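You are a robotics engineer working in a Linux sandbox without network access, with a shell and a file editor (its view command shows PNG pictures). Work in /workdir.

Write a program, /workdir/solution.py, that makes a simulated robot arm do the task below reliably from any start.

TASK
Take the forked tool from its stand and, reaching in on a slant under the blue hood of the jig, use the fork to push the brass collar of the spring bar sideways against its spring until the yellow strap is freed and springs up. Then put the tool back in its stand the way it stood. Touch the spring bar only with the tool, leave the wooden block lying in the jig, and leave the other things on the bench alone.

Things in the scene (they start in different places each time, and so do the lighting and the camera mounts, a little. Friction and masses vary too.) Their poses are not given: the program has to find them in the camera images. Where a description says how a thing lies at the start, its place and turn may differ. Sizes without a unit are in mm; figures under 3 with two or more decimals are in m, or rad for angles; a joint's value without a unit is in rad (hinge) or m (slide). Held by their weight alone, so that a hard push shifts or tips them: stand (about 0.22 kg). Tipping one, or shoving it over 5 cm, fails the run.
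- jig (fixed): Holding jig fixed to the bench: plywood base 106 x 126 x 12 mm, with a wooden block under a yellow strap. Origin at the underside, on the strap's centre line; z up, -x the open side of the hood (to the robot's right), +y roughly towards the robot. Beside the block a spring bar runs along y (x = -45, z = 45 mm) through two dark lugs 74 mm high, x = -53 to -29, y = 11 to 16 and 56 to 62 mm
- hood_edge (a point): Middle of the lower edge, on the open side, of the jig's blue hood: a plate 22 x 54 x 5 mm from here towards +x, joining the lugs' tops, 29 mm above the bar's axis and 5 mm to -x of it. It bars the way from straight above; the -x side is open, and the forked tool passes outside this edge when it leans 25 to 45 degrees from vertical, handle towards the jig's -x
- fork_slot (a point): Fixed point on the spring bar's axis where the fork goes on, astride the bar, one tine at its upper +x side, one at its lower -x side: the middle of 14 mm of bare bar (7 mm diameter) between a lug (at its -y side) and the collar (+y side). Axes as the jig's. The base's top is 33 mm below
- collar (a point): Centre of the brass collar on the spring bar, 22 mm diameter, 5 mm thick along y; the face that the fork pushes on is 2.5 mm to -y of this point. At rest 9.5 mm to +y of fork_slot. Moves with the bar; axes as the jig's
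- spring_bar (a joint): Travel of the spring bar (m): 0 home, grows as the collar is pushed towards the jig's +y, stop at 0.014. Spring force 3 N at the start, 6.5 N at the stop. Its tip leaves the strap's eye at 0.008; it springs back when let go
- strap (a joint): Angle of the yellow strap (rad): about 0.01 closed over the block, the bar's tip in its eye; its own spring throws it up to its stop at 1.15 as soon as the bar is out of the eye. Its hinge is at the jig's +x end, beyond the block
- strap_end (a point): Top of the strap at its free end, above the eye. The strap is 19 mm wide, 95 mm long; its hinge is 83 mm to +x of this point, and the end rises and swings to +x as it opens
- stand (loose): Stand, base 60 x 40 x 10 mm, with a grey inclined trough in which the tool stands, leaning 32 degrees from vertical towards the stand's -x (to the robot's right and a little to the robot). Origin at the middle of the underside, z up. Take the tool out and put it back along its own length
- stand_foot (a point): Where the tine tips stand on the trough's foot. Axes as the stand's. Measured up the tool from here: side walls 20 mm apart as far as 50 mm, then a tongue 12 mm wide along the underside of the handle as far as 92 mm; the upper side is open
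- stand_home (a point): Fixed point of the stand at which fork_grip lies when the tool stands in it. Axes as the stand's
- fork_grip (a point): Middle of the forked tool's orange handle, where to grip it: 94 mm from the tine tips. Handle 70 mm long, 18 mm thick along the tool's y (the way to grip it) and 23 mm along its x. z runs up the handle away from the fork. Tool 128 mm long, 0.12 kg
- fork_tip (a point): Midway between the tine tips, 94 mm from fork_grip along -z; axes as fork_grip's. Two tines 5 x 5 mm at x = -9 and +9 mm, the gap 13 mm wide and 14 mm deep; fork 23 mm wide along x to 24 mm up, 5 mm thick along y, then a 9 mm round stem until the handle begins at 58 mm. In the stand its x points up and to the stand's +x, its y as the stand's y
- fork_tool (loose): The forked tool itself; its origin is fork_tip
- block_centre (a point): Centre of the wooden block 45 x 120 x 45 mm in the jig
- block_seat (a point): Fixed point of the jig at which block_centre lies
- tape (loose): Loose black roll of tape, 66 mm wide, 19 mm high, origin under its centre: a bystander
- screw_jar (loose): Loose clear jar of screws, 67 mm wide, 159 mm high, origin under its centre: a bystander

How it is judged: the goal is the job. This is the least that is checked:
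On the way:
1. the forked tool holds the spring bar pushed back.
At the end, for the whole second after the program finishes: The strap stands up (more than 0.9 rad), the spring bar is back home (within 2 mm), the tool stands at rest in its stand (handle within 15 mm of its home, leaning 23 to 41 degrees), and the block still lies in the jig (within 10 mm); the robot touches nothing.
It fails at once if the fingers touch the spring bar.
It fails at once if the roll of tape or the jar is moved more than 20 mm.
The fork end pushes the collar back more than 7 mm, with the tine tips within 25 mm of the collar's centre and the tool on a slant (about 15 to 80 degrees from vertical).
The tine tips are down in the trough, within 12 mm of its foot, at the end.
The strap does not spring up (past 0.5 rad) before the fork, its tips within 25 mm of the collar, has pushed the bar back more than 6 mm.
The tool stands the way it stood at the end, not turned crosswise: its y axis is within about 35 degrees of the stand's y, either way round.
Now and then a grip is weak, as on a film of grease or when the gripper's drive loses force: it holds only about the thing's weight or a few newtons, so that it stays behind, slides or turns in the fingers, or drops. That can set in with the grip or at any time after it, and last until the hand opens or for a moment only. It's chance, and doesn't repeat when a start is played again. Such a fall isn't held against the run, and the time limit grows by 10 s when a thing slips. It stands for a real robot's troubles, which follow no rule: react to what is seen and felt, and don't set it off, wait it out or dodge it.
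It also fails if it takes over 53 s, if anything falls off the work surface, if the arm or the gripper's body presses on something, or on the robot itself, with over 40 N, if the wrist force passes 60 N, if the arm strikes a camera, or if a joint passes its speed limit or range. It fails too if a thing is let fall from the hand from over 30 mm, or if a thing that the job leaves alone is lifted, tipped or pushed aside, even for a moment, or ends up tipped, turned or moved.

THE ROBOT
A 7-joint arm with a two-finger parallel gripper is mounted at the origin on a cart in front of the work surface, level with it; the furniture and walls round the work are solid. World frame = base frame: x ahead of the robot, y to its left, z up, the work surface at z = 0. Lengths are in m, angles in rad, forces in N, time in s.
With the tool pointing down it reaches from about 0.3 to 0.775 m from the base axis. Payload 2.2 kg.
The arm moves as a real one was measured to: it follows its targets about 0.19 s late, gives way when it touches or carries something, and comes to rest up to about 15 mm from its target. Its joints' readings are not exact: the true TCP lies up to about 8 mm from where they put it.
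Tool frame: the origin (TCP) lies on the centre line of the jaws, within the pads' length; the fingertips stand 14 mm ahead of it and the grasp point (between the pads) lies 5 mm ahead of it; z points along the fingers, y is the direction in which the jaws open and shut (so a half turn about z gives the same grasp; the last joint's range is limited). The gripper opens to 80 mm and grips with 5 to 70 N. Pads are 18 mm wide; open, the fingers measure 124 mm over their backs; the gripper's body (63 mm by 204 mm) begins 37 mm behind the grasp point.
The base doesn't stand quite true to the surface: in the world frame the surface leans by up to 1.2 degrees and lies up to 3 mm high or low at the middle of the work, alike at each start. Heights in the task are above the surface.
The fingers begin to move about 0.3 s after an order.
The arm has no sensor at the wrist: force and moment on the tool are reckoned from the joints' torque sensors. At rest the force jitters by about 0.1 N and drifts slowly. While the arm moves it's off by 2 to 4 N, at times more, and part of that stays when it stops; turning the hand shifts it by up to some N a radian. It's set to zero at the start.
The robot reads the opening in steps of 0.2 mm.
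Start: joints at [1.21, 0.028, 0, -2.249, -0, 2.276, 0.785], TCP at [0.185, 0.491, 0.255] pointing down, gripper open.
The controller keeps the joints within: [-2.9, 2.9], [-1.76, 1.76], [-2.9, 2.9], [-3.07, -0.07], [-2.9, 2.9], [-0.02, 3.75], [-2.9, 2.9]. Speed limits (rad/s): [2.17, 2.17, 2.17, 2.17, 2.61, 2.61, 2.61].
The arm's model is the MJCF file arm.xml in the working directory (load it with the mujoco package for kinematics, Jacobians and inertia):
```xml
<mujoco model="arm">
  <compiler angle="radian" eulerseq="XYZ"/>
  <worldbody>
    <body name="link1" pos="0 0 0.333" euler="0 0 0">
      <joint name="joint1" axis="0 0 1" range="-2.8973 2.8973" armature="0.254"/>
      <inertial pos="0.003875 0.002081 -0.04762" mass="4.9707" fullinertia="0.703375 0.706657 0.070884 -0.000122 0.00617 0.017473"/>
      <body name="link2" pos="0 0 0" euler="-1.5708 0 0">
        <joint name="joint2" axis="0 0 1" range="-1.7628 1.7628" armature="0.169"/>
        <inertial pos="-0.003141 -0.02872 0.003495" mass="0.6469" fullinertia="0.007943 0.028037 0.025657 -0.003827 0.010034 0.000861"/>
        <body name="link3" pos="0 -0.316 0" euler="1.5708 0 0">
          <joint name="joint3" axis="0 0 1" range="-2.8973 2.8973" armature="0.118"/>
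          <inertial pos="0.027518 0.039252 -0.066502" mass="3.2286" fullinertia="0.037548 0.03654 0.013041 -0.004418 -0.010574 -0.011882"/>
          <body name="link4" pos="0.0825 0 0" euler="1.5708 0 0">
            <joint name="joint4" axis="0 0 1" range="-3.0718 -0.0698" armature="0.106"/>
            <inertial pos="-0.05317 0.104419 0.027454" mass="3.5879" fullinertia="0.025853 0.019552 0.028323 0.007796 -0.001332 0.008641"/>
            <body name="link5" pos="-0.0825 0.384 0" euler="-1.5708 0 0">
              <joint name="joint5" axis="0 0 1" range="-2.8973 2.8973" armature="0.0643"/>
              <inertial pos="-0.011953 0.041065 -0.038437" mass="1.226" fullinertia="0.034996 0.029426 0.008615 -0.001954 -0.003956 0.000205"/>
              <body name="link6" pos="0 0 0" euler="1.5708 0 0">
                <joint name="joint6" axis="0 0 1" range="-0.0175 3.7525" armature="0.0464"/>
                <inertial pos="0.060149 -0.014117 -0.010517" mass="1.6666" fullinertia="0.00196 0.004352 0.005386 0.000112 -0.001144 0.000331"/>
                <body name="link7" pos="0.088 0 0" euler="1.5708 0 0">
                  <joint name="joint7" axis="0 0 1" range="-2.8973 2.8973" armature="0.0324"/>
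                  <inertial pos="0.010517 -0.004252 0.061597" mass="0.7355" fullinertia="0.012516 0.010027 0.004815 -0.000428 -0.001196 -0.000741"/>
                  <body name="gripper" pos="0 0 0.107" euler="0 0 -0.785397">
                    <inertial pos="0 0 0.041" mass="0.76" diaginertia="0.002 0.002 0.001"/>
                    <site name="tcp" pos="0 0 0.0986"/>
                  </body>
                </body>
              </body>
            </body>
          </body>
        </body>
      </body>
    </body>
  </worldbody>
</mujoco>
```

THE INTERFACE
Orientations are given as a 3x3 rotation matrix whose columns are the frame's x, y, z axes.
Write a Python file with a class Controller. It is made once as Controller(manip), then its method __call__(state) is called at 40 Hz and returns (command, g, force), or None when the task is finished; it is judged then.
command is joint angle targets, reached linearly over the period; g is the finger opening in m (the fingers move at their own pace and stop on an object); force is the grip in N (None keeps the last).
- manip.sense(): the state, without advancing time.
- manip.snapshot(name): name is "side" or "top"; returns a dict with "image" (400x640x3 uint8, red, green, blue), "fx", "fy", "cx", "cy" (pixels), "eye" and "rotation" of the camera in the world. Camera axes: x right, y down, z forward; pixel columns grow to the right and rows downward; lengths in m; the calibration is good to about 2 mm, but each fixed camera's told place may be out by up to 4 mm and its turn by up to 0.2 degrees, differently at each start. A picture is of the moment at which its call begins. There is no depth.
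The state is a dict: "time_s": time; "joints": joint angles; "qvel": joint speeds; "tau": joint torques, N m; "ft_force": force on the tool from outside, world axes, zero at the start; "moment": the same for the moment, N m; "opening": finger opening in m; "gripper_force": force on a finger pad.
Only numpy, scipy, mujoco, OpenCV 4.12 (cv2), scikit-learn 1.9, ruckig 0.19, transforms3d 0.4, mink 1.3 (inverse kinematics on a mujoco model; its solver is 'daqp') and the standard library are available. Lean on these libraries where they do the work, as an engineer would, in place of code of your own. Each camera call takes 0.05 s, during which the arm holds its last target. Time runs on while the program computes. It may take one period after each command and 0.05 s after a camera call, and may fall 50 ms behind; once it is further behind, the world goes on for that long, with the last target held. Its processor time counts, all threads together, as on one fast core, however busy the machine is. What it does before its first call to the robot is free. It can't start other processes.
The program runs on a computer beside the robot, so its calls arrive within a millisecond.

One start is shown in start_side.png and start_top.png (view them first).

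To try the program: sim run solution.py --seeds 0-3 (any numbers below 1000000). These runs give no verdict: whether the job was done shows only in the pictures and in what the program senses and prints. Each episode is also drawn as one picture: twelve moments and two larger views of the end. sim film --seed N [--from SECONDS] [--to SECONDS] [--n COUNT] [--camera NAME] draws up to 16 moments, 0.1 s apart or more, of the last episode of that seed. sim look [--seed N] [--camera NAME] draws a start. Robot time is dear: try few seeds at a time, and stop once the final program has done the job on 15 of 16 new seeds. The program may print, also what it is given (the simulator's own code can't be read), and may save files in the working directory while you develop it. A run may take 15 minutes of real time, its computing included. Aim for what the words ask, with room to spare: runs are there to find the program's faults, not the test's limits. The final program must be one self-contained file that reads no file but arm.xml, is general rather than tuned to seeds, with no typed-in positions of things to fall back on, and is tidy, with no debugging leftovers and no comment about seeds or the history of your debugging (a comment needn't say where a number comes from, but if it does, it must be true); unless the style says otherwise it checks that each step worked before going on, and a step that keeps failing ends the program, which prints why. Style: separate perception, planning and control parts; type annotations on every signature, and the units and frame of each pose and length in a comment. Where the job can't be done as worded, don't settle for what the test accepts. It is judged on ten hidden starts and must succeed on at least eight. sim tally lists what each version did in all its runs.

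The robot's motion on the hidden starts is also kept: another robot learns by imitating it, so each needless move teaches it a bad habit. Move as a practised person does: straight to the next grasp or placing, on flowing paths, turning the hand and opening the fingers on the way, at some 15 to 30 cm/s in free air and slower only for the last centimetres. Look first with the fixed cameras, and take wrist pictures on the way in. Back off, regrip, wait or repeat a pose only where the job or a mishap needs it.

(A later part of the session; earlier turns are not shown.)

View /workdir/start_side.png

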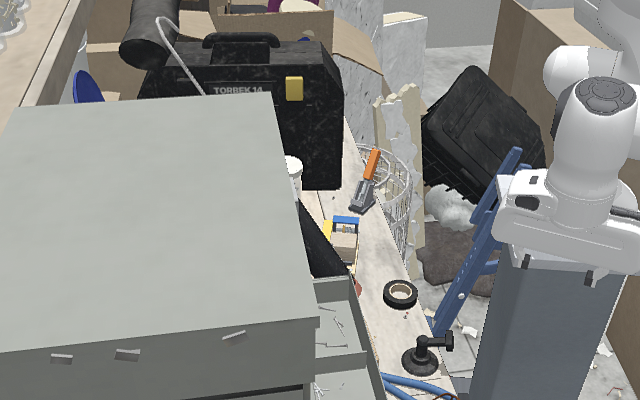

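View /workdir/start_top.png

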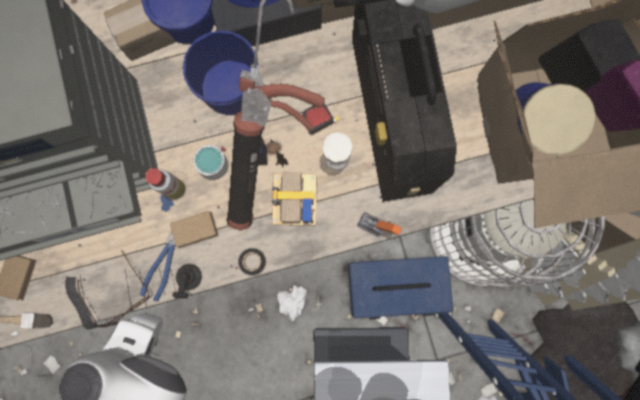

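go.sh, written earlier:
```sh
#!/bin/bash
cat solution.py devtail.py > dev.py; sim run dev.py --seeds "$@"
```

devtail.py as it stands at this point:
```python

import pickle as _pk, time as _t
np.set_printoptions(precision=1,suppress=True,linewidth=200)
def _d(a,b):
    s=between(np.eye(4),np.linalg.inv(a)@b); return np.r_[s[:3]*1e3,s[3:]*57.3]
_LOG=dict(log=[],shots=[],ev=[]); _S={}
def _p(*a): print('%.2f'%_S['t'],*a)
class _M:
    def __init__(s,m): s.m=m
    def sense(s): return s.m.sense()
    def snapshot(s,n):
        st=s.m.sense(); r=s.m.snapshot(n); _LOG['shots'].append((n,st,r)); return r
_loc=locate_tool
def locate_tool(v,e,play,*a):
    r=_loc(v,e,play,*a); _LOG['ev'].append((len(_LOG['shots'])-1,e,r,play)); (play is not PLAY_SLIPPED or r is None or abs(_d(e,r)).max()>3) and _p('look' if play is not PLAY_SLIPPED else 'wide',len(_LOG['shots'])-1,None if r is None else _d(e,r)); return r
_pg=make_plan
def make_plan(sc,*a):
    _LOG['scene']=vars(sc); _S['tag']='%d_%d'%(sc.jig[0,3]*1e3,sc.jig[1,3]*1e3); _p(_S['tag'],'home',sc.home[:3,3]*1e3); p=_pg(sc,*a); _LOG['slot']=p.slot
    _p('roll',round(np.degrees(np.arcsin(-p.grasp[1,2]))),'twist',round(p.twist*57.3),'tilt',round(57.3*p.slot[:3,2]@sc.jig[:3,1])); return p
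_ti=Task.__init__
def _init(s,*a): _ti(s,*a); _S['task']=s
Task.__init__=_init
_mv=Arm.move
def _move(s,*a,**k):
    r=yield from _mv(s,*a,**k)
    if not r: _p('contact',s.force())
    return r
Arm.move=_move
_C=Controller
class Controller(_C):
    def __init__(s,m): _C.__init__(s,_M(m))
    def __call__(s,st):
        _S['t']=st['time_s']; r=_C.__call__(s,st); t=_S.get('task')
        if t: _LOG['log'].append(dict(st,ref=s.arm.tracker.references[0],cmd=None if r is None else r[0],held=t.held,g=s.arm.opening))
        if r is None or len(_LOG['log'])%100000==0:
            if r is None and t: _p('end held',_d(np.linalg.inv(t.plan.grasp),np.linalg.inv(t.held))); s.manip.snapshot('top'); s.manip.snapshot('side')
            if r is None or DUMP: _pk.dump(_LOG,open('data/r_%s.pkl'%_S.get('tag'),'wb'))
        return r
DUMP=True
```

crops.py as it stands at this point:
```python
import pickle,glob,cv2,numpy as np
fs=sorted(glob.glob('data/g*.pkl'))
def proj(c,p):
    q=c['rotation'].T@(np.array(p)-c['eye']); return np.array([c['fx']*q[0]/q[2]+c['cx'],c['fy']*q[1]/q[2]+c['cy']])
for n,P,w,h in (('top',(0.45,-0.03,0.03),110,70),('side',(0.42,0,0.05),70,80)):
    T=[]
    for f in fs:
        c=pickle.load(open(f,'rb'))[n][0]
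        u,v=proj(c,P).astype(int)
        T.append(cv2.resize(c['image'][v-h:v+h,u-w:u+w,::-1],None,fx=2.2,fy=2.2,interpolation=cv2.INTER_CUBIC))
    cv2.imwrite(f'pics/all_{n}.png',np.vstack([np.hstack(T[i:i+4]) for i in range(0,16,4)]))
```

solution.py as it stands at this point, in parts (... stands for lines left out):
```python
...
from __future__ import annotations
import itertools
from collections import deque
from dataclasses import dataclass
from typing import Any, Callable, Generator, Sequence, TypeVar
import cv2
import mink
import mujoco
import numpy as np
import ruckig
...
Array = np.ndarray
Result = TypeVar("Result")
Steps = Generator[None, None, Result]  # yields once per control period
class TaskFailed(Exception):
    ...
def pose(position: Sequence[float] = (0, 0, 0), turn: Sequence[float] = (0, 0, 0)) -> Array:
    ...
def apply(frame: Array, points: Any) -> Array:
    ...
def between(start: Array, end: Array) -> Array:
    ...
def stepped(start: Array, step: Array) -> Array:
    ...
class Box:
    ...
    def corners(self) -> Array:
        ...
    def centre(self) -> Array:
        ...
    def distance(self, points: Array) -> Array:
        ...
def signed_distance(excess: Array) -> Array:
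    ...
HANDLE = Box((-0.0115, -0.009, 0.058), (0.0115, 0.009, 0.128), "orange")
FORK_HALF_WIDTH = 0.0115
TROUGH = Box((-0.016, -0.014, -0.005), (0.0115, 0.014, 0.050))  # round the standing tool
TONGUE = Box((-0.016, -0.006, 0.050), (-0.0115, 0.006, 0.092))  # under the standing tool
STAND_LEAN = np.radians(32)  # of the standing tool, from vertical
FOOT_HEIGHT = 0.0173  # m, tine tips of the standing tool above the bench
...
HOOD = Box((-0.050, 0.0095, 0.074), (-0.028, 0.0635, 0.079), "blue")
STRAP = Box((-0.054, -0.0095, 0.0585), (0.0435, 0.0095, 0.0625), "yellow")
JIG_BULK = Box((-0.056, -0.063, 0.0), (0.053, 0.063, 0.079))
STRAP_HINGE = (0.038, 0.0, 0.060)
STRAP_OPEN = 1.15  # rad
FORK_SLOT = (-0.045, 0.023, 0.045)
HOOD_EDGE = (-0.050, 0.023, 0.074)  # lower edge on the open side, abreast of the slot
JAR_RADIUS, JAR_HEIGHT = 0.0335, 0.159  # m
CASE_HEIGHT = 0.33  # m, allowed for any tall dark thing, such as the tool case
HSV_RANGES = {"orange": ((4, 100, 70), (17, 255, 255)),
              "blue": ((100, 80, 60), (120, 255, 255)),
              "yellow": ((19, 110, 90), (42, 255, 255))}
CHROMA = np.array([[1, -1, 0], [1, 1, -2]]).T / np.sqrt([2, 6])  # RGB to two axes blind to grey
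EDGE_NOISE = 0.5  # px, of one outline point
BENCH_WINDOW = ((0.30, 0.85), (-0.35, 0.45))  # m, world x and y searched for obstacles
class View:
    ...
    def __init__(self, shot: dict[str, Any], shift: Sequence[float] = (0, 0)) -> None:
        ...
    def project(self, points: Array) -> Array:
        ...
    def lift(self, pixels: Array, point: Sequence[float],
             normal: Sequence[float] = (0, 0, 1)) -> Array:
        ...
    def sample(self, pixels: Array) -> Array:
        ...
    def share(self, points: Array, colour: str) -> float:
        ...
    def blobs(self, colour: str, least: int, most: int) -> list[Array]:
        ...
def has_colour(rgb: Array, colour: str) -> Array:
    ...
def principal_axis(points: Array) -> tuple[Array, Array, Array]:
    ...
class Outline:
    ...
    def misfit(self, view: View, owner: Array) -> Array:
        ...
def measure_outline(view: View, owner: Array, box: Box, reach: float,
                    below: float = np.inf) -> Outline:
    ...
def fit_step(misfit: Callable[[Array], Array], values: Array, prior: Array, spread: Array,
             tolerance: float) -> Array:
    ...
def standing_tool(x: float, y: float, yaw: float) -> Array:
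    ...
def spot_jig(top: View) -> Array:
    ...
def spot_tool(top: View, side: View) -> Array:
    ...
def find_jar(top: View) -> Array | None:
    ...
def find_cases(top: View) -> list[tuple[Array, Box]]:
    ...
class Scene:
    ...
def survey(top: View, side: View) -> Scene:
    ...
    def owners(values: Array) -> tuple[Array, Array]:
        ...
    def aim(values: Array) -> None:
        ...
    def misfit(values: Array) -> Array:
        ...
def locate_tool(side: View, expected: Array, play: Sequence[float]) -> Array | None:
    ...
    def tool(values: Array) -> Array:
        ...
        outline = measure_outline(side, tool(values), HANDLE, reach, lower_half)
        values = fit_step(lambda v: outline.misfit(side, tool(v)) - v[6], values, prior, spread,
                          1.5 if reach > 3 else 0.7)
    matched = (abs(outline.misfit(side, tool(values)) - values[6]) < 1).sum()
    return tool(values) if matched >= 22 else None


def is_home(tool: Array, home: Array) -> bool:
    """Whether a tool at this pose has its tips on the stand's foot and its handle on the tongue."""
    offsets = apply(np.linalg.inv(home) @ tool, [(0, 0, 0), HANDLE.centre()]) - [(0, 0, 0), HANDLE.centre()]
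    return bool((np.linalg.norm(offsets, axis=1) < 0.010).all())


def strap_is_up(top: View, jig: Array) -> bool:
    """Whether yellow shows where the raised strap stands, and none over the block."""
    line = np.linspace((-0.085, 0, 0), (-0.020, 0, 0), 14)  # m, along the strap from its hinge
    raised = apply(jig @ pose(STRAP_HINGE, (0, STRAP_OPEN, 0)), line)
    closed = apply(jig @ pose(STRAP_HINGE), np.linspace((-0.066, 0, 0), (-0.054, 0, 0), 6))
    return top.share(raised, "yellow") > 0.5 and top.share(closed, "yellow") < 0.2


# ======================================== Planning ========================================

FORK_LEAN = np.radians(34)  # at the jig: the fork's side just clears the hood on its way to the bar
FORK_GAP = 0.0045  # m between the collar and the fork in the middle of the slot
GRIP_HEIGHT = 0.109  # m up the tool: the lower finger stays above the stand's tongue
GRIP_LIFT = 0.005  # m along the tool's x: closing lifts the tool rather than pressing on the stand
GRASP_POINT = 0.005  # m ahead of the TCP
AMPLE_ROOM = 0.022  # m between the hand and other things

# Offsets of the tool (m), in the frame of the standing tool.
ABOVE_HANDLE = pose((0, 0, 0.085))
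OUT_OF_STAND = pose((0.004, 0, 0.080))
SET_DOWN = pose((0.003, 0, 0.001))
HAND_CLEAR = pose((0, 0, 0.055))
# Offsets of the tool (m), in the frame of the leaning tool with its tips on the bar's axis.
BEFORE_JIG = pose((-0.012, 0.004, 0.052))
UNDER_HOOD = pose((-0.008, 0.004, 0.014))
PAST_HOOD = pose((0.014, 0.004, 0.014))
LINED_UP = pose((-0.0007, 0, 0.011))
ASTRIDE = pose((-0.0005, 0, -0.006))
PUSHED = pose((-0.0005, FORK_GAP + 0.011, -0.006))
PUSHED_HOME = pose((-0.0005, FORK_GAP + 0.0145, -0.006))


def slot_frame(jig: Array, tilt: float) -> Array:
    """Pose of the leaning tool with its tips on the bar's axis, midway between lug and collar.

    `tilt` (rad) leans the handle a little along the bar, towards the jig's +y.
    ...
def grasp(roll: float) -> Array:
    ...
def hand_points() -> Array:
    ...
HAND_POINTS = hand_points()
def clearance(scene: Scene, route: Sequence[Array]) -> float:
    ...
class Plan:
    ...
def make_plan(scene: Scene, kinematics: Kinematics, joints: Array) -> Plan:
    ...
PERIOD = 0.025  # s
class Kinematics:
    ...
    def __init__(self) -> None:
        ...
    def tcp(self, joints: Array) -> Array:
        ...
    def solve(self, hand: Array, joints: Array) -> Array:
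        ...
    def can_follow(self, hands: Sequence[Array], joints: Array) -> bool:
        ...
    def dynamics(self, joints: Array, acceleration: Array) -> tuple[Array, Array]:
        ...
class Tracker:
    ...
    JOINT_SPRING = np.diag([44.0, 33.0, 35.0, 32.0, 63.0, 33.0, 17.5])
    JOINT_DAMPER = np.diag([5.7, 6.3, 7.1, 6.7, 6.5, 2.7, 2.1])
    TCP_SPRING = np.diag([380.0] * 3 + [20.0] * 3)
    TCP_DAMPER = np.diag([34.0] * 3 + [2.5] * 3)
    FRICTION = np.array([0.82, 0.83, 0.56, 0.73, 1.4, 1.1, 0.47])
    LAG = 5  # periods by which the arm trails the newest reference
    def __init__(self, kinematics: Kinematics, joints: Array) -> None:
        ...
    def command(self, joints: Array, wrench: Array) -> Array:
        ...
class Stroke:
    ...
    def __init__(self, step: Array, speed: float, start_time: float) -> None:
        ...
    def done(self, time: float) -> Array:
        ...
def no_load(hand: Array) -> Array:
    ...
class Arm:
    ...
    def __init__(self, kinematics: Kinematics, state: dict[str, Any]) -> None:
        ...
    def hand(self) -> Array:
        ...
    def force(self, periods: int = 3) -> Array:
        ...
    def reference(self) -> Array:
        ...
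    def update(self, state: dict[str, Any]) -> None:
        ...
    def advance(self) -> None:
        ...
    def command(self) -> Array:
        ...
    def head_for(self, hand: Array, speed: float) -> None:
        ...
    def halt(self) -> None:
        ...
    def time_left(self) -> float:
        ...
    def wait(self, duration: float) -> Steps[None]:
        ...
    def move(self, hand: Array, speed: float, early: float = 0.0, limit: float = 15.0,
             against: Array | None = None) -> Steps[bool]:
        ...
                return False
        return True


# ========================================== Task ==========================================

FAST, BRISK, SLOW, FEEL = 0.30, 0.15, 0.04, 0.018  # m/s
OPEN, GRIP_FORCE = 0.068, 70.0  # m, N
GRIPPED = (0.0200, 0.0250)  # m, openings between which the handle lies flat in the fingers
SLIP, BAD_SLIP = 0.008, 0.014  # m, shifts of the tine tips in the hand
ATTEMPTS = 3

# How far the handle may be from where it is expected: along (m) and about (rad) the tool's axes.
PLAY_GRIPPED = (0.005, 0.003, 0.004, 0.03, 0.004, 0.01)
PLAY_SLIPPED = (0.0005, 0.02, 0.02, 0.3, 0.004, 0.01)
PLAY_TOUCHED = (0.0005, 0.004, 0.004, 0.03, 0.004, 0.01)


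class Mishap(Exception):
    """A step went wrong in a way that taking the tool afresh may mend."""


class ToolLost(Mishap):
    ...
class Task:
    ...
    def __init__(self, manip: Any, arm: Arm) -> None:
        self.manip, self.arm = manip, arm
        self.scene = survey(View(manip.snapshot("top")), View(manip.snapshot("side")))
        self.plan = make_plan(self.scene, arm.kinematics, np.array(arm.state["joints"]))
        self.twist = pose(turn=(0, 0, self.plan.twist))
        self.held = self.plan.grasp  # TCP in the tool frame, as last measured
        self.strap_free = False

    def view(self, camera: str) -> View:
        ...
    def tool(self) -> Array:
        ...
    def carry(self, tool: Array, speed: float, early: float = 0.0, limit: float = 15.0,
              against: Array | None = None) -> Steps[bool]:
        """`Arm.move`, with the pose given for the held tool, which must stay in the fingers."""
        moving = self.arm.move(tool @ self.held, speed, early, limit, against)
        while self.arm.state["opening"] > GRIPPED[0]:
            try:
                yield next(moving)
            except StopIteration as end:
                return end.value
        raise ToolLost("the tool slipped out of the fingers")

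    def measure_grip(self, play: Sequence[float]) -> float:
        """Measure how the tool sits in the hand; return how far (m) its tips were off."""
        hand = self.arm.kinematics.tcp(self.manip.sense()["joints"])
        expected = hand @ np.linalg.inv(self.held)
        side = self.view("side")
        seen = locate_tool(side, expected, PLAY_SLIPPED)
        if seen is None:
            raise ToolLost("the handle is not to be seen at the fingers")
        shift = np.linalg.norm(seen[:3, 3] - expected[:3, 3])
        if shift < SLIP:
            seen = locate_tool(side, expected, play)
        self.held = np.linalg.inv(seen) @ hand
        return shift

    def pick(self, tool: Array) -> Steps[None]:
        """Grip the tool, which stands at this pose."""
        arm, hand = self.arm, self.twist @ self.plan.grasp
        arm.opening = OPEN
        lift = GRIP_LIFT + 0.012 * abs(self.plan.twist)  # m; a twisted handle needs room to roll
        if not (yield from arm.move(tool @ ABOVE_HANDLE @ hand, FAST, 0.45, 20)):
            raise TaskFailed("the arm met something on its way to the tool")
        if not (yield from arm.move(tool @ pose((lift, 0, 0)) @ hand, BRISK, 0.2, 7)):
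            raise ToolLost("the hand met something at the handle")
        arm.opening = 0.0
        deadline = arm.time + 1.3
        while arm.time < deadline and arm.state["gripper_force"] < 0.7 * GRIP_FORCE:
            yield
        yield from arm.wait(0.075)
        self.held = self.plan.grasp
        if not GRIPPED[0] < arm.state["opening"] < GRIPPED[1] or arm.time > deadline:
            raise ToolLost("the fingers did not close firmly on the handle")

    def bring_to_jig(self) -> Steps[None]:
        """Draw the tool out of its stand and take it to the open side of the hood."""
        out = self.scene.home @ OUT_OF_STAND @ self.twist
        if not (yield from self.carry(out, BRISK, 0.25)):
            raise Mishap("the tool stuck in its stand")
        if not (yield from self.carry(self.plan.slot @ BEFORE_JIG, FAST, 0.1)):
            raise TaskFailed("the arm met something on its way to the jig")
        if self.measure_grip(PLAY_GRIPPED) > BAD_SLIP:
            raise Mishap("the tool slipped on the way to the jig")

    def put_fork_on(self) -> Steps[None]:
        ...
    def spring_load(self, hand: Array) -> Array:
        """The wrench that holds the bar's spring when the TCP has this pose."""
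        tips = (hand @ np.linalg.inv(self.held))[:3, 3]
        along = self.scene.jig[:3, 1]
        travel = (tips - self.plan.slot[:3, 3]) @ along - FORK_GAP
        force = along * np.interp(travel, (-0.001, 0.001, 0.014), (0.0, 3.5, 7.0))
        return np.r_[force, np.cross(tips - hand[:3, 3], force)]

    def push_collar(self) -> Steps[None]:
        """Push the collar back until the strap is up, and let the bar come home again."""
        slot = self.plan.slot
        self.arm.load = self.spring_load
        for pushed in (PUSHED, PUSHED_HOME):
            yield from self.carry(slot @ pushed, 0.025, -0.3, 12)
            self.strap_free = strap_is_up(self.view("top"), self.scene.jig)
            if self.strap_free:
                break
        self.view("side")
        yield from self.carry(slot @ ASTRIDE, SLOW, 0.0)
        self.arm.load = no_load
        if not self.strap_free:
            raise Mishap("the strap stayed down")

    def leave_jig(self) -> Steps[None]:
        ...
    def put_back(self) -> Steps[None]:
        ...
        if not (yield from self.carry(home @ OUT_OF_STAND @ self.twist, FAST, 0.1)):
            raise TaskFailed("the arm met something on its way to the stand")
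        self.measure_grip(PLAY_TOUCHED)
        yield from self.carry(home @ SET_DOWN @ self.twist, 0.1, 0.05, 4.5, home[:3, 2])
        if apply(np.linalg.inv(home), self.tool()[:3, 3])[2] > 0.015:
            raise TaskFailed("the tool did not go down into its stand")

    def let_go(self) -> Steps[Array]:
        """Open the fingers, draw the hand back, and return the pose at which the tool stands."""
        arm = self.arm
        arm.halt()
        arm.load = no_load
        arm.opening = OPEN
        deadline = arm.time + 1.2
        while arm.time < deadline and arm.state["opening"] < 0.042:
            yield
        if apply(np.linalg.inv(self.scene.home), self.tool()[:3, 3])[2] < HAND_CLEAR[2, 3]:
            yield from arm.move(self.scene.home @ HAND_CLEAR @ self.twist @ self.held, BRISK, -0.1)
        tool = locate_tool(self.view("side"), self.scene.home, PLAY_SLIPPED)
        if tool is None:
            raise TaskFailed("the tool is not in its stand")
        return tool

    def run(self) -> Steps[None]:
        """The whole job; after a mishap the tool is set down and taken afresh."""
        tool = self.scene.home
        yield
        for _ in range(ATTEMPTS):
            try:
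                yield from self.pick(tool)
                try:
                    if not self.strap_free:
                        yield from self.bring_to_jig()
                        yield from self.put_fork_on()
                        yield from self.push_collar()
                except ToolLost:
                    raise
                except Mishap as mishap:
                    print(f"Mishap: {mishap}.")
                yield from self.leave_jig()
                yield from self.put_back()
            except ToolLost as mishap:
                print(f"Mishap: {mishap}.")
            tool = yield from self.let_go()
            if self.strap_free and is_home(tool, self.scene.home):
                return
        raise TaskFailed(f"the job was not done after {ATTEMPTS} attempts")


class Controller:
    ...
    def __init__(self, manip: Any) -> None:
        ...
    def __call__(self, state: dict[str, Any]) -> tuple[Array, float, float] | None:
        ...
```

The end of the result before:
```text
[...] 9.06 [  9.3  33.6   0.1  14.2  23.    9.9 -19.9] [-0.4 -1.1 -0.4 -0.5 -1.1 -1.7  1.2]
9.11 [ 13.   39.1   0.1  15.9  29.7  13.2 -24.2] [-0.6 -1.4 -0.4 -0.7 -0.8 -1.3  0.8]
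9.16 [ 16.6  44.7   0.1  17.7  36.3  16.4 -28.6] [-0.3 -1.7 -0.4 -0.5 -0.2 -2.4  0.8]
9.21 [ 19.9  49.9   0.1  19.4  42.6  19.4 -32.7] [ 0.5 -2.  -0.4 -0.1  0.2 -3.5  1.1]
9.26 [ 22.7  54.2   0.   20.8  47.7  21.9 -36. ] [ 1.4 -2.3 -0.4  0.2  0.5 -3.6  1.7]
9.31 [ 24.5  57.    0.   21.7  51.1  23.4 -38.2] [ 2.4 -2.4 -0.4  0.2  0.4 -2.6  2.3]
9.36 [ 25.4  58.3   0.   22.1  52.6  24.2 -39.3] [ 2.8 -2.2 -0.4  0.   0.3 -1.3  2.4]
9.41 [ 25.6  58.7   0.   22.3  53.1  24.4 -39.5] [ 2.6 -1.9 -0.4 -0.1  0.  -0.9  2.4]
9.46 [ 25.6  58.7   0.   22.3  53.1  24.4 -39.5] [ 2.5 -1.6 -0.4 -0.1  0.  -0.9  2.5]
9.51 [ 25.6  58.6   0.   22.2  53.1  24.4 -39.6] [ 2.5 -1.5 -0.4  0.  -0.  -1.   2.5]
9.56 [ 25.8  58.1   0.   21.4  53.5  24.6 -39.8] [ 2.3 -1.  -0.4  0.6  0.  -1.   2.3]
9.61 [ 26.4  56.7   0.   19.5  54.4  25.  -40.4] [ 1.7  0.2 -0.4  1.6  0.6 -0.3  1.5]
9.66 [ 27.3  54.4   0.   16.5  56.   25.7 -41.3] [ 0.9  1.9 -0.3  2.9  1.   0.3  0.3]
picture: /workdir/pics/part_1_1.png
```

```bash
cd /workdir; cat > cmp.py <<'E'
import sys,pickle,solution; sys.modules["program"]=solution
from solution import *
R=[]
for tag in sys.argv[1:]:
    L=pickle.load(open('data/r_%s.pkl'%tag,'rb')); sc=L['scene']; row=[]
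    for n,w in (('side',40),('top',30)):
        S=[s for s in L['shots'] if s[0]==n]
        for s in (S[0],S[-1]):
            v=View(s[2],sc['shifts'][n]); u0,v0=(v.project(apply(sc['home'],(0,0,.05)))-w).astype(int); K=480/2/w
            im=cv2.resize(v.rgb[v0:v0+2*w,u0:u0+2*w,::-1],None,fx=K,fy=K,interpolation=cv2.INTER_CUBIC)
            im[::60]=im[::60]//2+np.uint8([0,120,0]); im[:,::60]=im[:,::60]//2+np.uint8([0,120,0]); row.append(im)
    R.append(np.hstack(row))
cv2.imwrite('pics/z.png',np.vstack(R))
E
python cmp.py 530_220 477_149 486_209
```

View /workdir/pics/z.png

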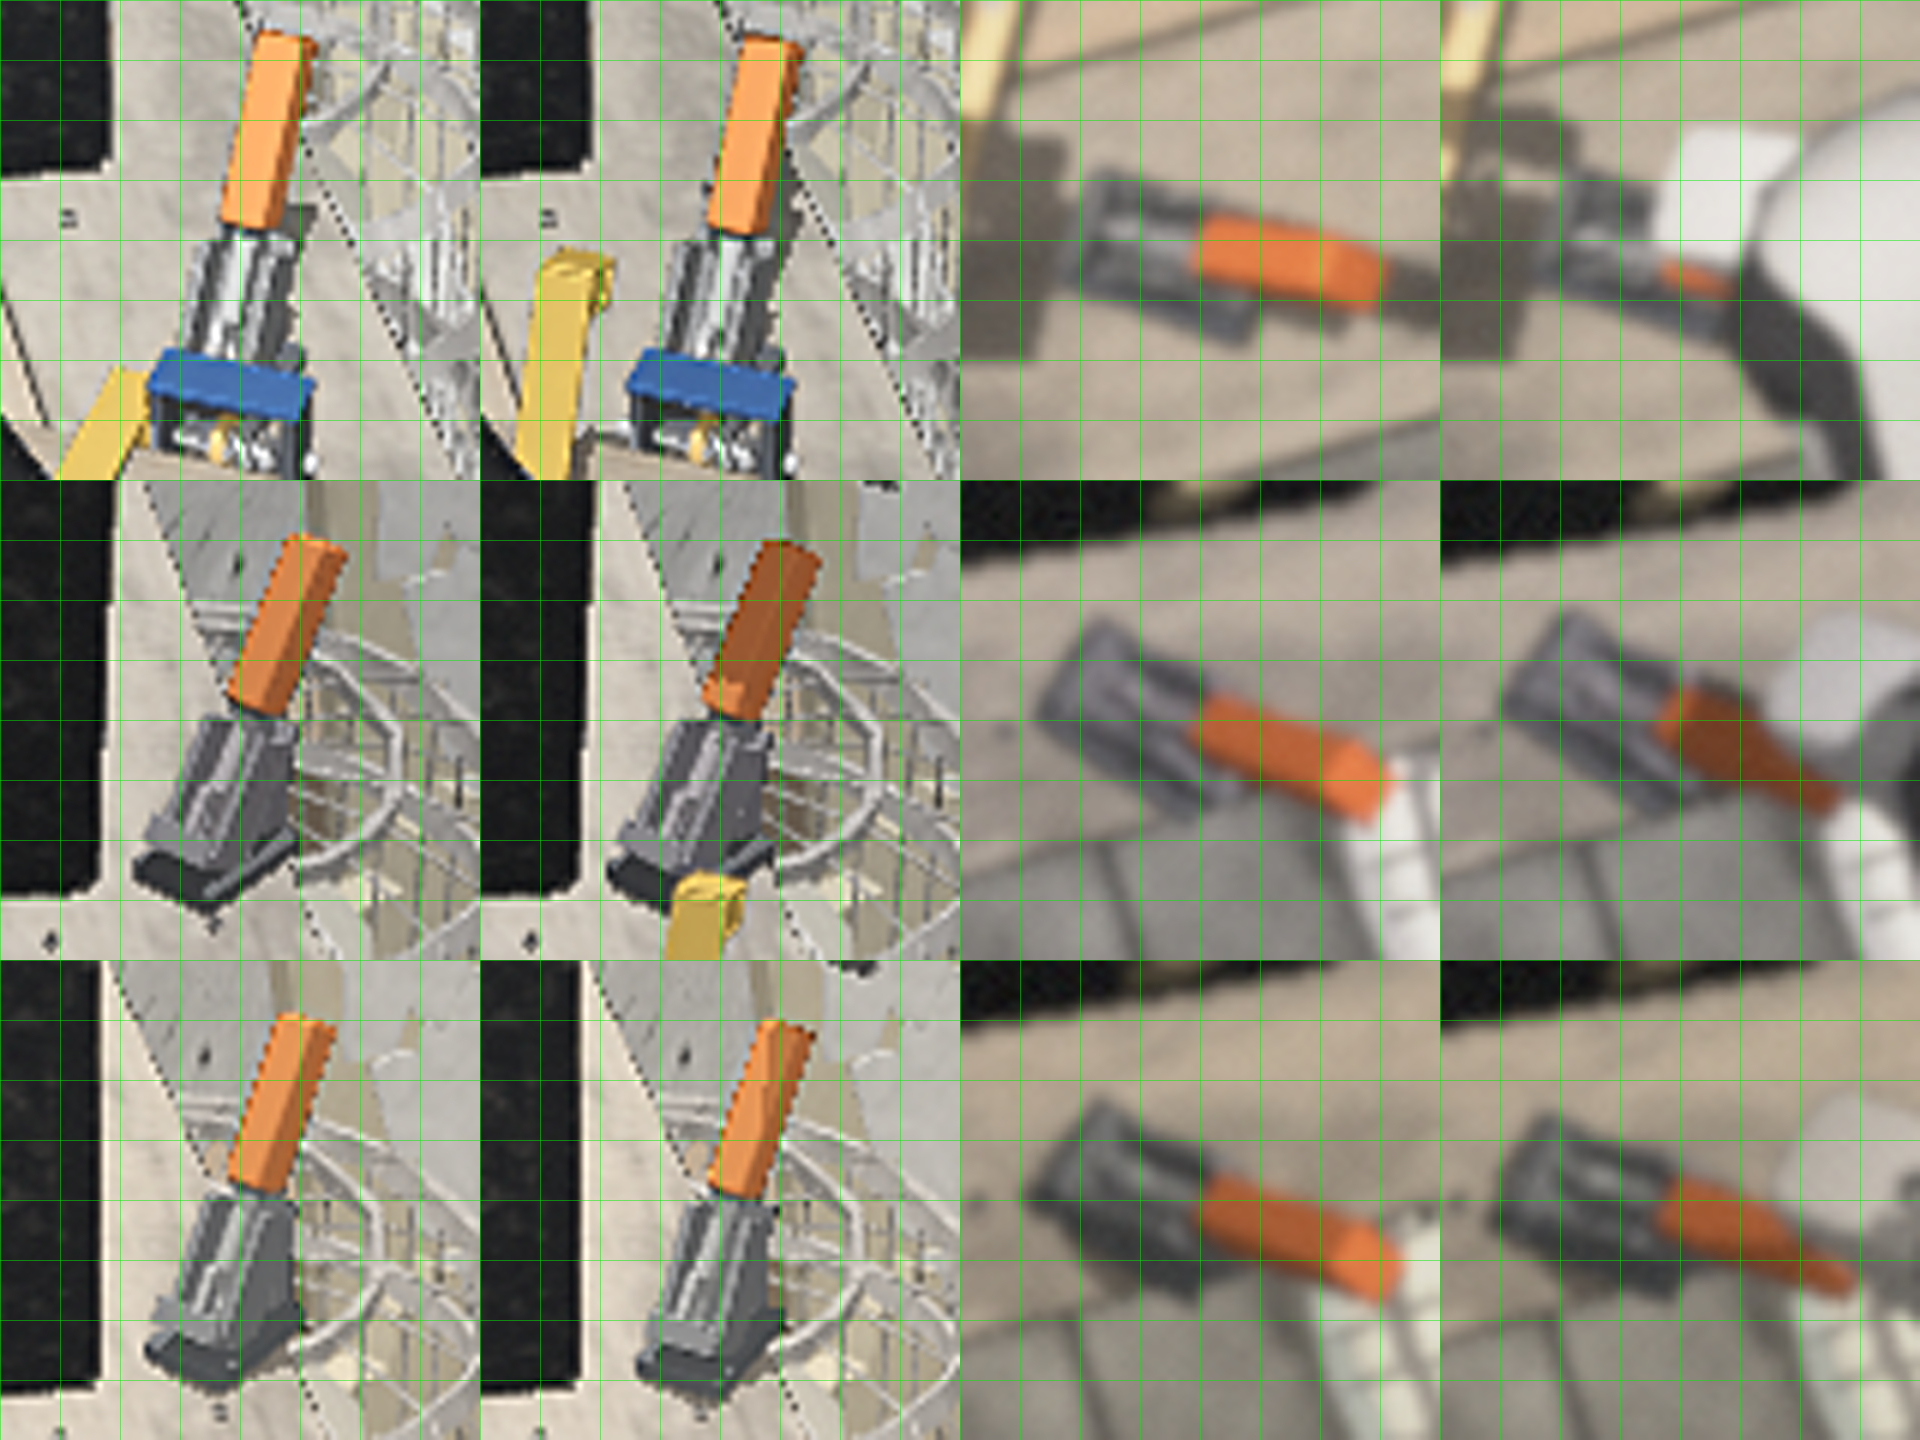

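```bash
cd /workdir; cat > t8.py <<'E'
import sys,pickle,glob,solution; sys.modules["program"]=solution
from solution import *
np.set_printoptions(precision=1,suppress=True,linewidth=200)
k=Kinematics(); mo=solution.measure_outline
for below in (.093,.088,.083):
  solution.measure_outline=lambda v,o,b,r,bl=9:mo(v,o,b,r,below); E=[]
  for f in sorted(glob.glob('data/r_*.pkl')):
    L=pickle.load(open(f,'rb')); sc=L['scene']; seen=set(); out=[]
    for j,e,r,play in L['ev']:
        if j in seen: continue
        seen.add(j); n,st,s=L['shots'][j]
        if st['opening']>.03: continue
        r=locate_tool(View(s,sc['shifts'][n]),e,PLAY_SLIPPED); H=k.tcp(st['joints'])
        out.append(np.nan if r is None else np.degrees(np.arcsin((H[:3,:3].T@r[:3,2])[0])))
    out=np.array(out[:4]); E+=list(out-np.median(out))
    if len(sys.argv)<2: print(below,f,out)
  print(below,np.std(E),np.abs(E).max())
E
python t8.py
```

```text
0.093 data/r_477_149.pkl [-0.7 -1.2 -2.   3.6]
0.093 data/r_486_209.pkl [-2.2 -0.8 -1.5 -0.9]
0.093 data/r_530_220.pkl [ 0.1  0.2  0.6 -0.9]
0.093 data/r_565_202.pkl [10.4 10.7 10.5 11.1]
0.093 1.23511515708775 4.526193624463108
0.088 data/r_477_149.pkl [-1.  -1.3 -1.6  4.2]
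0.088 data/r_486_209.pkl [-2.1 -1.7 -1.4 -1.8]
0.088 data/r_530_220.pkl [ 0.7 -0.1  0.5 -1.1]
0.088 data/r_565_202.pkl [10.5 10.4 10.7 11. ]
0.088 1.3756663263492628 5.365582798571717
0.083 data/r_477_149.pkl [-0.7 -1.5 -2.3  4.3]
0.083 data/r_486_209.pkl [-2.4 -2.6 -1.1 -2.3]
0.083 data/r_530_220.pkl [-0.2 -0.6  0.3 -2.7]
0.083 data/r_565_202.pkl [10.1 10.7 10.4 10.9]
0.083 1.5372499687071635 5.3880524143683814
```

```bash
cd /workdir; python - <<'E'
s=open('solution.py').read()
def rep(a,b):
    global s
    assert s.count(a)==1,(a,s.count(a)); s=s.replace(a,b)
def section(a,b,new):
    global s
    i=s.index(a); j=s.index(b,i); s=s[:i]+new+s[j:]
section('def is_home','# ======================================== Planning','''def is_home(tool: Array, home: Array) -> bool:
    """Whether a tool at this pose has its tips on the stand's foot and its handle on the tongue."""
    points = np.array([(0, 0, 0), HANDLE.centre()])  # m, tool frame
    return bool((np.linalg.norm(apply(tool, points) - apply(home, points), axis=1) < 0.010).all())


def follow_stand(side: View, tool: Array, home: Array) -> Array:
    """`home`, moved along the bench if the tool seen in it shows that the stand was shoved ahead."""
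    handle = apply(tool, HANDLE.centre())
    sunk = HANDLE.centre()[2] - apply(np.linalg.inv(home), handle)[2]  # m along the tool
    if not 0.005 < sunk < 0.020 or tool[:3, 2] @ home[:3, 2] < np.cos(0.15):
        return home
    before = apply(home, HANDLE.centre())
    return pose(side.lift(side.project(handle), before) - before) @ home


def strap_stands(side: View, jig: Array) -> bool:
    """Whether yellow shows where the free end of the raised strap would be."""
    end = np.mgrid[-0.088:-0.069:0.004, -0.006:0.007:0.003, 0:1].reshape(3, -1).T  # m from the hinge
    return side.share(apply(jig @ pose(STRAP_HINGE, (0, STRAP_OPEN, 0)), end), "yellow") > 0.4


def strap_has_left(top: View, jig: Array) -> bool:
    """Whether bare wood shows where the free end of the closed strap lay, for when the side view is hidden."""
    end = np.mgrid[-0.050:-0.039:0.002, -0.006:0.003:0.002, 0.06:0.061].reshape(3, -1).T  # m, jig
    root = end + (0.068, 0.002, 0)
    seen, strap = (cv2.cvtColor(top.sample(top.project(apply(jig, points))[None]),
                                cv2.COLOR_RGB2HSV)[0, :, 1] for points in (end, root))  # saturation
    return bool(np.mean((seen > 35) & (seen < 0.75 * np.median(strap))) > 0.6)


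''')
rep('FORK_GAP + 0.011, -0.006','FORK_GAP + 0.0145, -0.006'); rep('PUSHED_HOME = pose((-0.0005, FORK_GAP + 0.0145','PUSHED_HARD = pose((-0.0005, FORK_GAP + 0.018')
s=s.replace('PUSHED_HOME','PUSHED_HARD').replace('pose((-0.0005,','pose((-0.001,').replace('LINED_UP = pose((-0.0007','LINED_UP = pose((-0.0014')
rep('PUSHED = pose((-0.001, FORK_GAP + 0.0145, -0.006))','PUSHED = pose((-0.001, FORK_GAP + 0.0145, -0.006))  # the arm and the grip give some 3 mm of this')
rep('SET_DOWN = pose((0.003, 0, 0.001))','SET_DOWN = pose((0.004, 0, 0.0005))')
rep('(0.005, 0.003, 0.004, 0.03,','(0.005, 0.003, 0.004, 0.025,'); rep('(0.0005, 0.004, 0.004, 0.03,','(0.0005, 0.004, 0.004, 0.02,')
rep('(-0.001, 0.001, 0.014), (0.0, 3.5, 7.0)','(-0.001, 0.0015, 0.016), (0.0, 3.5, 7.0)')
rep('''        self.strap_free = False

''','''        self.working = False  # whether a weak grip should end the step under way
        self.strap_free = False

''')
section('        while self.arm.state["opening"] > GRIPPED[0]:','    def measure_grip','''        while self.arm.state["opening"] > GRIPPED[0]:
            if self.working and self.arm.state["gripper_force"] < WEAK_GRIP:
                raise Mishap("the grip went weak")
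            try:
                yield next(moving)
            except StopIteration as end:
                return end.value
        raise ToolLost("the tool slipped out of the fingers")

''')
section('        if not (yield from arm.move(tool @ ABOVE_HANDLE','    def bring_to_jig','''        aside = apply(np.linalg.inv(tool), arm.hand()[:3, 3])[:2]  # m off the tool's axis
        if np.linalg.norm(aside) > 0.015:
            if not (yield from arm.move(tool @ ABOVE_HANDLE @ hand, FAST, 0.45, 20)):
                raise TaskFailed("the arm met something on its way to the tool")
        if not (yield from arm.move(tool @ pose((lift, 0, 0)) @ hand, BRISK, 0.2, 7)):
            raise ToolLost("the hand met something at the handle")
        self.held = self.plan.grasp
        yield from self.close()

    def close(self) -> Steps[None]:
        """Close the fingers, and make sure that they have the handle flat between them."""
        arm = self.arm
        arm.opening = 0.0
        deadline = arm.time + 1.3
        while arm.time < deadline and arm.state["gripper_force"] < WEAK_GRIP:
            yield
        yield from arm.wait(0.075)
        if not GRIPPED[0] < arm.state["opening"] < GRIPPED[1] or arm.time > deadline:
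            raise ToolLost("the fingers did not close firmly on the handle")

''')
section('        for pushed in (PUSHED','    def let_go','''        for pushed in (PUSHED, PUSHED_HARD):
            yield from self.carry(slot @ pushed, 0.03, -0.3, 12)
            if self.check_strap():
                break
        yield from self.carry(slot @ ASTRIDE, SLOW, 0.0)
        self.arm.load = no_load
        if not self.strap_free:
            raise Mishap("the strap stayed down")

    def check_strap(self) -> bool:
        """Look whether the strap is up."""
        jig = self.scene.jig
        self.strap_free = strap_stands(self.view("side"), jig) or strap_has_left(self.view("top"), jig)
        return self.strap_free

    def free_strap(self) -> Steps[None]:
        """Take the gripped tool to the jig and free the strap, as far as that goes."""
        self.working = True
        try:
            yield from self.bring_to_jig()
            yield from self.put_fork_on()
            yield from self.push_collar()
        except ToolLost:
            raise
        except Mishap as mishap:
            print(f"Mishap: {mishap}.")
            self.arm.halt()
        finally:
            self.working = False

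    def leave_jig(self) -> Steps[None]:
        """Draw the fork out along its length, if it is in the jig."""
        slot = self.plan.slot
        tips = apply(np.linalg.inv(slot), self.tool()[:3, 3])
        if np.linalg.norm(tips) > 0.045:
            return
        if self.arm.load is not no_load:
            yield from self.carry(slot @ ASTRIDE, SLOW, 0.0)
            self.arm.load = no_load
        self.measure_grip(PLAY_TOUCHED)
        if tips[2] < LINED_UP[2, 3] - 0.005:
            yield from self.carry(slot @ LINED_UP, 0.08, 0.2)
        yield from self.carry(slot @ BEFORE_JIG, BRISK, 0.25)

    def put_back(self) -> Steps[None]:
        """Slide the tool down into its stand."""
        home = self.scene.home
        tips = apply(np.linalg.inv(home), self.tool()[:3, 3])
        if np.linalg.norm(tips[:2]) > 0.012:
            if not (yield from self.carry(home @ OUT_OF_STAND @ self.twist, FAST, 0.1)):
                raise TaskFailed("the arm met something on its way to the stand")
            self.measure_grip(PLAY_TOUCHED)
        yield from self.carry(home @ SET_DOWN @ self.twist, 0.1, 0.05, 4.5, home[:3, 2])
        if apply(np.linalg.inv(home), self.tool()[:3, 3])[2] > 0.015:
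            raise TaskFailed("the tool did not go down into its stand")

''')
rep('''        tool = locate_tool(self.view("side"), self.scene.home, PLAY_SLIPPED)
        if tool is None:
            raise TaskFailed("the tool is not in its stand")
        return tool
''','''        side = self.view("side")
        tool = locate_tool(side, self.scene.home, PLAY_SLIPPED)
        if tool is None:
            raise TaskFailed("the tool is not in its stand")
        self.scene.home = follow_stand(side, tool, self.scene.home)
        return locate_tool(side, self.scene.home, PLAY_SLIPPED)
''')
section('''                try:
                    if not self.strap_free:''','''                yield from self.leave_jig()''','''                if not self.strap_free:
                    yield from self.free_strap()
''')
rep('''            if self.strap_free and is_home''','''            if (self.strap_free or self.check_strap()) and is_home''')
rep('OPEN, GRIP_FORCE = 0.068, 70.0  # m, N\n','OPEN = 0.068  # m\nGRIP_FORCE, WEAK_GRIP = 70.0, 35.0  # N, ordered; least felt in a sound grip\n')
open('solution.py','w').write(s)
d=open('devtail.py').read()
d=d.replace("        if t: _LOG","        w=st['gripper_force']<50 and st['opening']<.026 and _S.get('gf',0)>=50 and s.arm.opening==0; _S['gf']=st['gripper_force']\n        if w: _p('FORCE DROP')\n        if t: _LOG")
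d=d.replace("s.manip.snapshot('top'); s.manip.snapshot('side')","print('strap',strap_stands(t.view('side'),t.scene.jig),strap_has_left(t.view('top'),t.scene.jig))")
open('devtail.py','w').write(d)
E
cat > t9.py <<'E'
import sys,pickle,glob,solution; sys.modules["program"]=solution
from solution import *
for f in sorted(glob.glob('data/r_*.pkl')):
    L=pickle.load(open(f,'rb')); sc=L['scene']
    print(f,' '.join('%s%.0f:%d'%(n[0],st['time_s'],(strap_stands if n=='side' else strap_has_left)(View(s,sc['shifts'][n]),sc['jig'])) for n,st,s in L['shots']))
for f in sorted(glob.glob('data/g*.pkl')):
    d=pickle.load(open(f,'rb')); t,s=View(d['top'][0]),View(d['side'][0]); sc=survey(t,s); print(int(strap_stands(s,sc.jig)),int(strap_has_left(t,sc.jig)),end=' | ')
E
python t9.py; ./go.sh 4-9 | grep -v drawn
```

```text
data/r_477_149.pkl t0:0 s0:0 s6:0 s8:0 t11:0 t11:1 s11:1 s12:1 s14:1 s17:1 s21:1 s23:1 t25:1 t26:1 s26:1 s26:1 s28:1 s31:1 s35:1 s37:1 t39:1 t40:1 s40:1 s40:1 s43:1 s45:1 t45:1 s45:1
data/r_486_209.pkl t0:0 s0:0 s7:0 s8:0 t11:0 t11:1 s11:1 s12:1 s14:1 s17:1 s21:1 s25:1 s26:1 t29:1 t29:1 s30:1 s30:1 s32:1 s35:1 t35:1 s35:1
data/r_530_220.pkl t0:0 s0:0 s6:0 s8:0 t10:0 t11:1 s11:1 s11:1 s13:1 s16:1 t16:1 s16:1
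data/r_565_202.pkl t0:0 s0:0 s6:0 s7:0 t10:0 t10:1 s10:1 s11:1 s13:1 s16:1 t16:1 s16:1
0 0 | 0 0 | 0 0 | 0 0 | 0 0 | 0 0 | 0 0 | 0 0 | 0 0 | 0 0 | 0 0 | 0 0 | 0 0 | 0 0 | 0 0 | 0 0 | seed 4: ran (17.54 s, 0.12 s of it while the program computed)
  peaks (forces smoothed over 0.04 s; joint_speed as a share of its limit): {'wrist_N': 5.27, 'joint_speed': 0.38}
  printed:
    0.00 480_221 home [487.6  93.7  16.6]
    0.00 roll 0 twist 0 tilt 0
    5.67 look 2 [ 0.4 -1.4 -1.9  0.2  0.   0.1]
    7.52 contact [ 0.7  0.5 -2.8]
    7.52 look 3 [-0.   0.1  0.1  0.4  0.   0.2]
    11.49 look 7 [-0.  -1.9  0.3 -0.6 -0.   0.2]
    13.34 look 8 [-0.  -0.8 -0.5 -0.3  0.   0.1]
    16.09 wide 9 [-0.   0.2 -3.6 -1.3  0.   0.1]
    16.09 wide 9 [-0.   0.2 -3.6 -1.3  0.   0.1]
    16.09 end held [-1.9 -4.  -2.  -0.3  0.   0.7]
    strap True True
seed 5: ran (16.46 s, 0.13 s of it while the program computed)
  peaks (forces smoothed over 0.04 s; joint_speed as a share of its limit): {'wrist_N': 5.4, 'joint_speed': 0.7}
  printed:
    0.00 570_208 home [473.8 101.3  16.9]
    0.00 roll 15 twist 0 tilt 0
    5.63 look 2 [-0.1 -1.1 -2.3 -0.3  0.   0.1]
    7.18 contact [ 0.8 -5.7 -2.2]
    7.18 look 3 [-0.   1.   0.   0.1  0.   0.2]
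    10.36 look 5 [-0.  -0.4  0.  -0.3 -0.   0.2]
    12.26 look 6 [-0.   1.   0.9  0.4  0.   0.1]
    15.01 end held [ 1.6  0.5 -1.3 -0.1  0.   0.7]
    strap True True
seed 6: ran (17.57 s, 0.15 s of it while the program computed)
  peaks (forces smoothed over 0.04 s; joint_speed as a share of its limit): {'wrist_N': 5.84, 'joint_speed': 0.43}
  printed:
    0.00 509_117 home [491.6 -55.7  17.2]
    0.00 roll 0 twist 0 tilt 0
    6.30 look 2 [-0.4 -0.2 -1.8  0.1  0.   0.2]
    8.18 contact [-0.8 -6.7 -2.3]
    8.18 look 3 [-0.  -1.   0.  -0.2  0.   0.1]
    11.35 look 5 [-0.  -1.  -0.1 -0.3  0.   0.1]
    13.38 look 6 [-0.  -1.   0.   0.2  0.   0.1]
    16.12 end held [-2.5 -3.1 -1.9 -0.3  0.   0.5]
    strap True True
seed 7: ran (16.9 s, 0.12 s of it while the program computed)
  peaks (forces smoothed over 0.04 s; joint_speed as a share of its limit): {'wrist_N': 5.38, 'joint_speed': 0.86}
  printed:
    0.00 597_188 home [480.5  70.5  17.5]
    0.00 roll 25 twist 0 tilt 0
    5.78 wide 2 [-0.   3.3 -1.3  2.5  0.   0.1]
    5.78 look 2 [ 0.   1.9 -1.3  1.4  0.   0.1]
    7.60 contact [-2.7 -4.7 -2.3]
    7.60 look 3 [-0.  -1.1  0.4  0.   0.   0.1]
    10.78 look 5 [-0.  -0.7 -0.2 -0.3  0.   0.1]
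    12.70 look 6 [-0.   0.1  0.6  0.2  0.   0.1]
    15.45 end held [-2.1  0.1 -0.6  1.3  0.1  0.3]
    strap True True
seed 8: ran (21.75 s, 0.1 s of it while the program computed)
  peaks (forces smoothed over 0.04 s; joint_speed as a share of its limit): {'wrist_N': 5.56, 'joint_speed': 0.43}
  printed:
    0.00 480_207 home [480.7 -27.3  18.7]
    0.00 roll 0 twist 0 tilt 0
    4.40 FORCE DROP
    Mishap: the grip went weak.
    6.20 wide 2 [-0.  -6.  -5.7 -1.4  0.   0.1]
    9.65 look 5 [-0.2 -1.  -1.2  0.2 -0.   0.2]
    11.50 contact [-1.8  2.3 -3.4]
    11.50 look 6 [-0.   0.9 -0.   0.6  0.   0.1]
    15.47 look 10 [ 0.  -2.   0.1 -0.5 -0.   0.1]
    17.55 look 11 [-0.  -2.1  0.3 -0.1  0.   0.2]
    20.30 wide 12 [-0.   1.  -3.5  0.4 -0.   0.1]
    20.30 wide 12 [-0.   1.  -3.5  0.4 -0.   0.1]
    20.30 end held [-2.6 -4.2 -0.9  0.2  0.   0.7]
    strap True True
seed 9: ran (16.98 s, 0.08 s of it while the program computed)
  peaks (forces smoothed over 0.04 s; joint_speed as a share of its limit): {'wrist_N': 5.27, 'joint_speed': 0.42}
  printed:
    0.00 569_87 home [485.7 -25.   15.9]
    0.00 roll 0 twist 0 tilt 5
    5.86 look 2 [ 2.6 -1.7 -2.5  0.7  0.   0.2]
    7.78 contact [-3.9 -4.2 -4.6]
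    7.78 look 3 [-0.   0.   0.2  0.5  0.   0.1]
    10.96 look 5 [-0.  -0.3  0.2 -0.3  0.   0.1]
    12.78 look 6 [-0.  -1.2 -0.4 -0.   0.   0.1]
    15.53 wide 7 [-0.  -1.6 -2.6 -3.6  0.   0.1]
    15.53 wide 7 [-0.  -1.6 -2.6 -3.6  0.   0.1]
    15.53 end held [-0.1 -3.1 -2.6  0.9  0.1  0.5]
    strap True True
6 run
```

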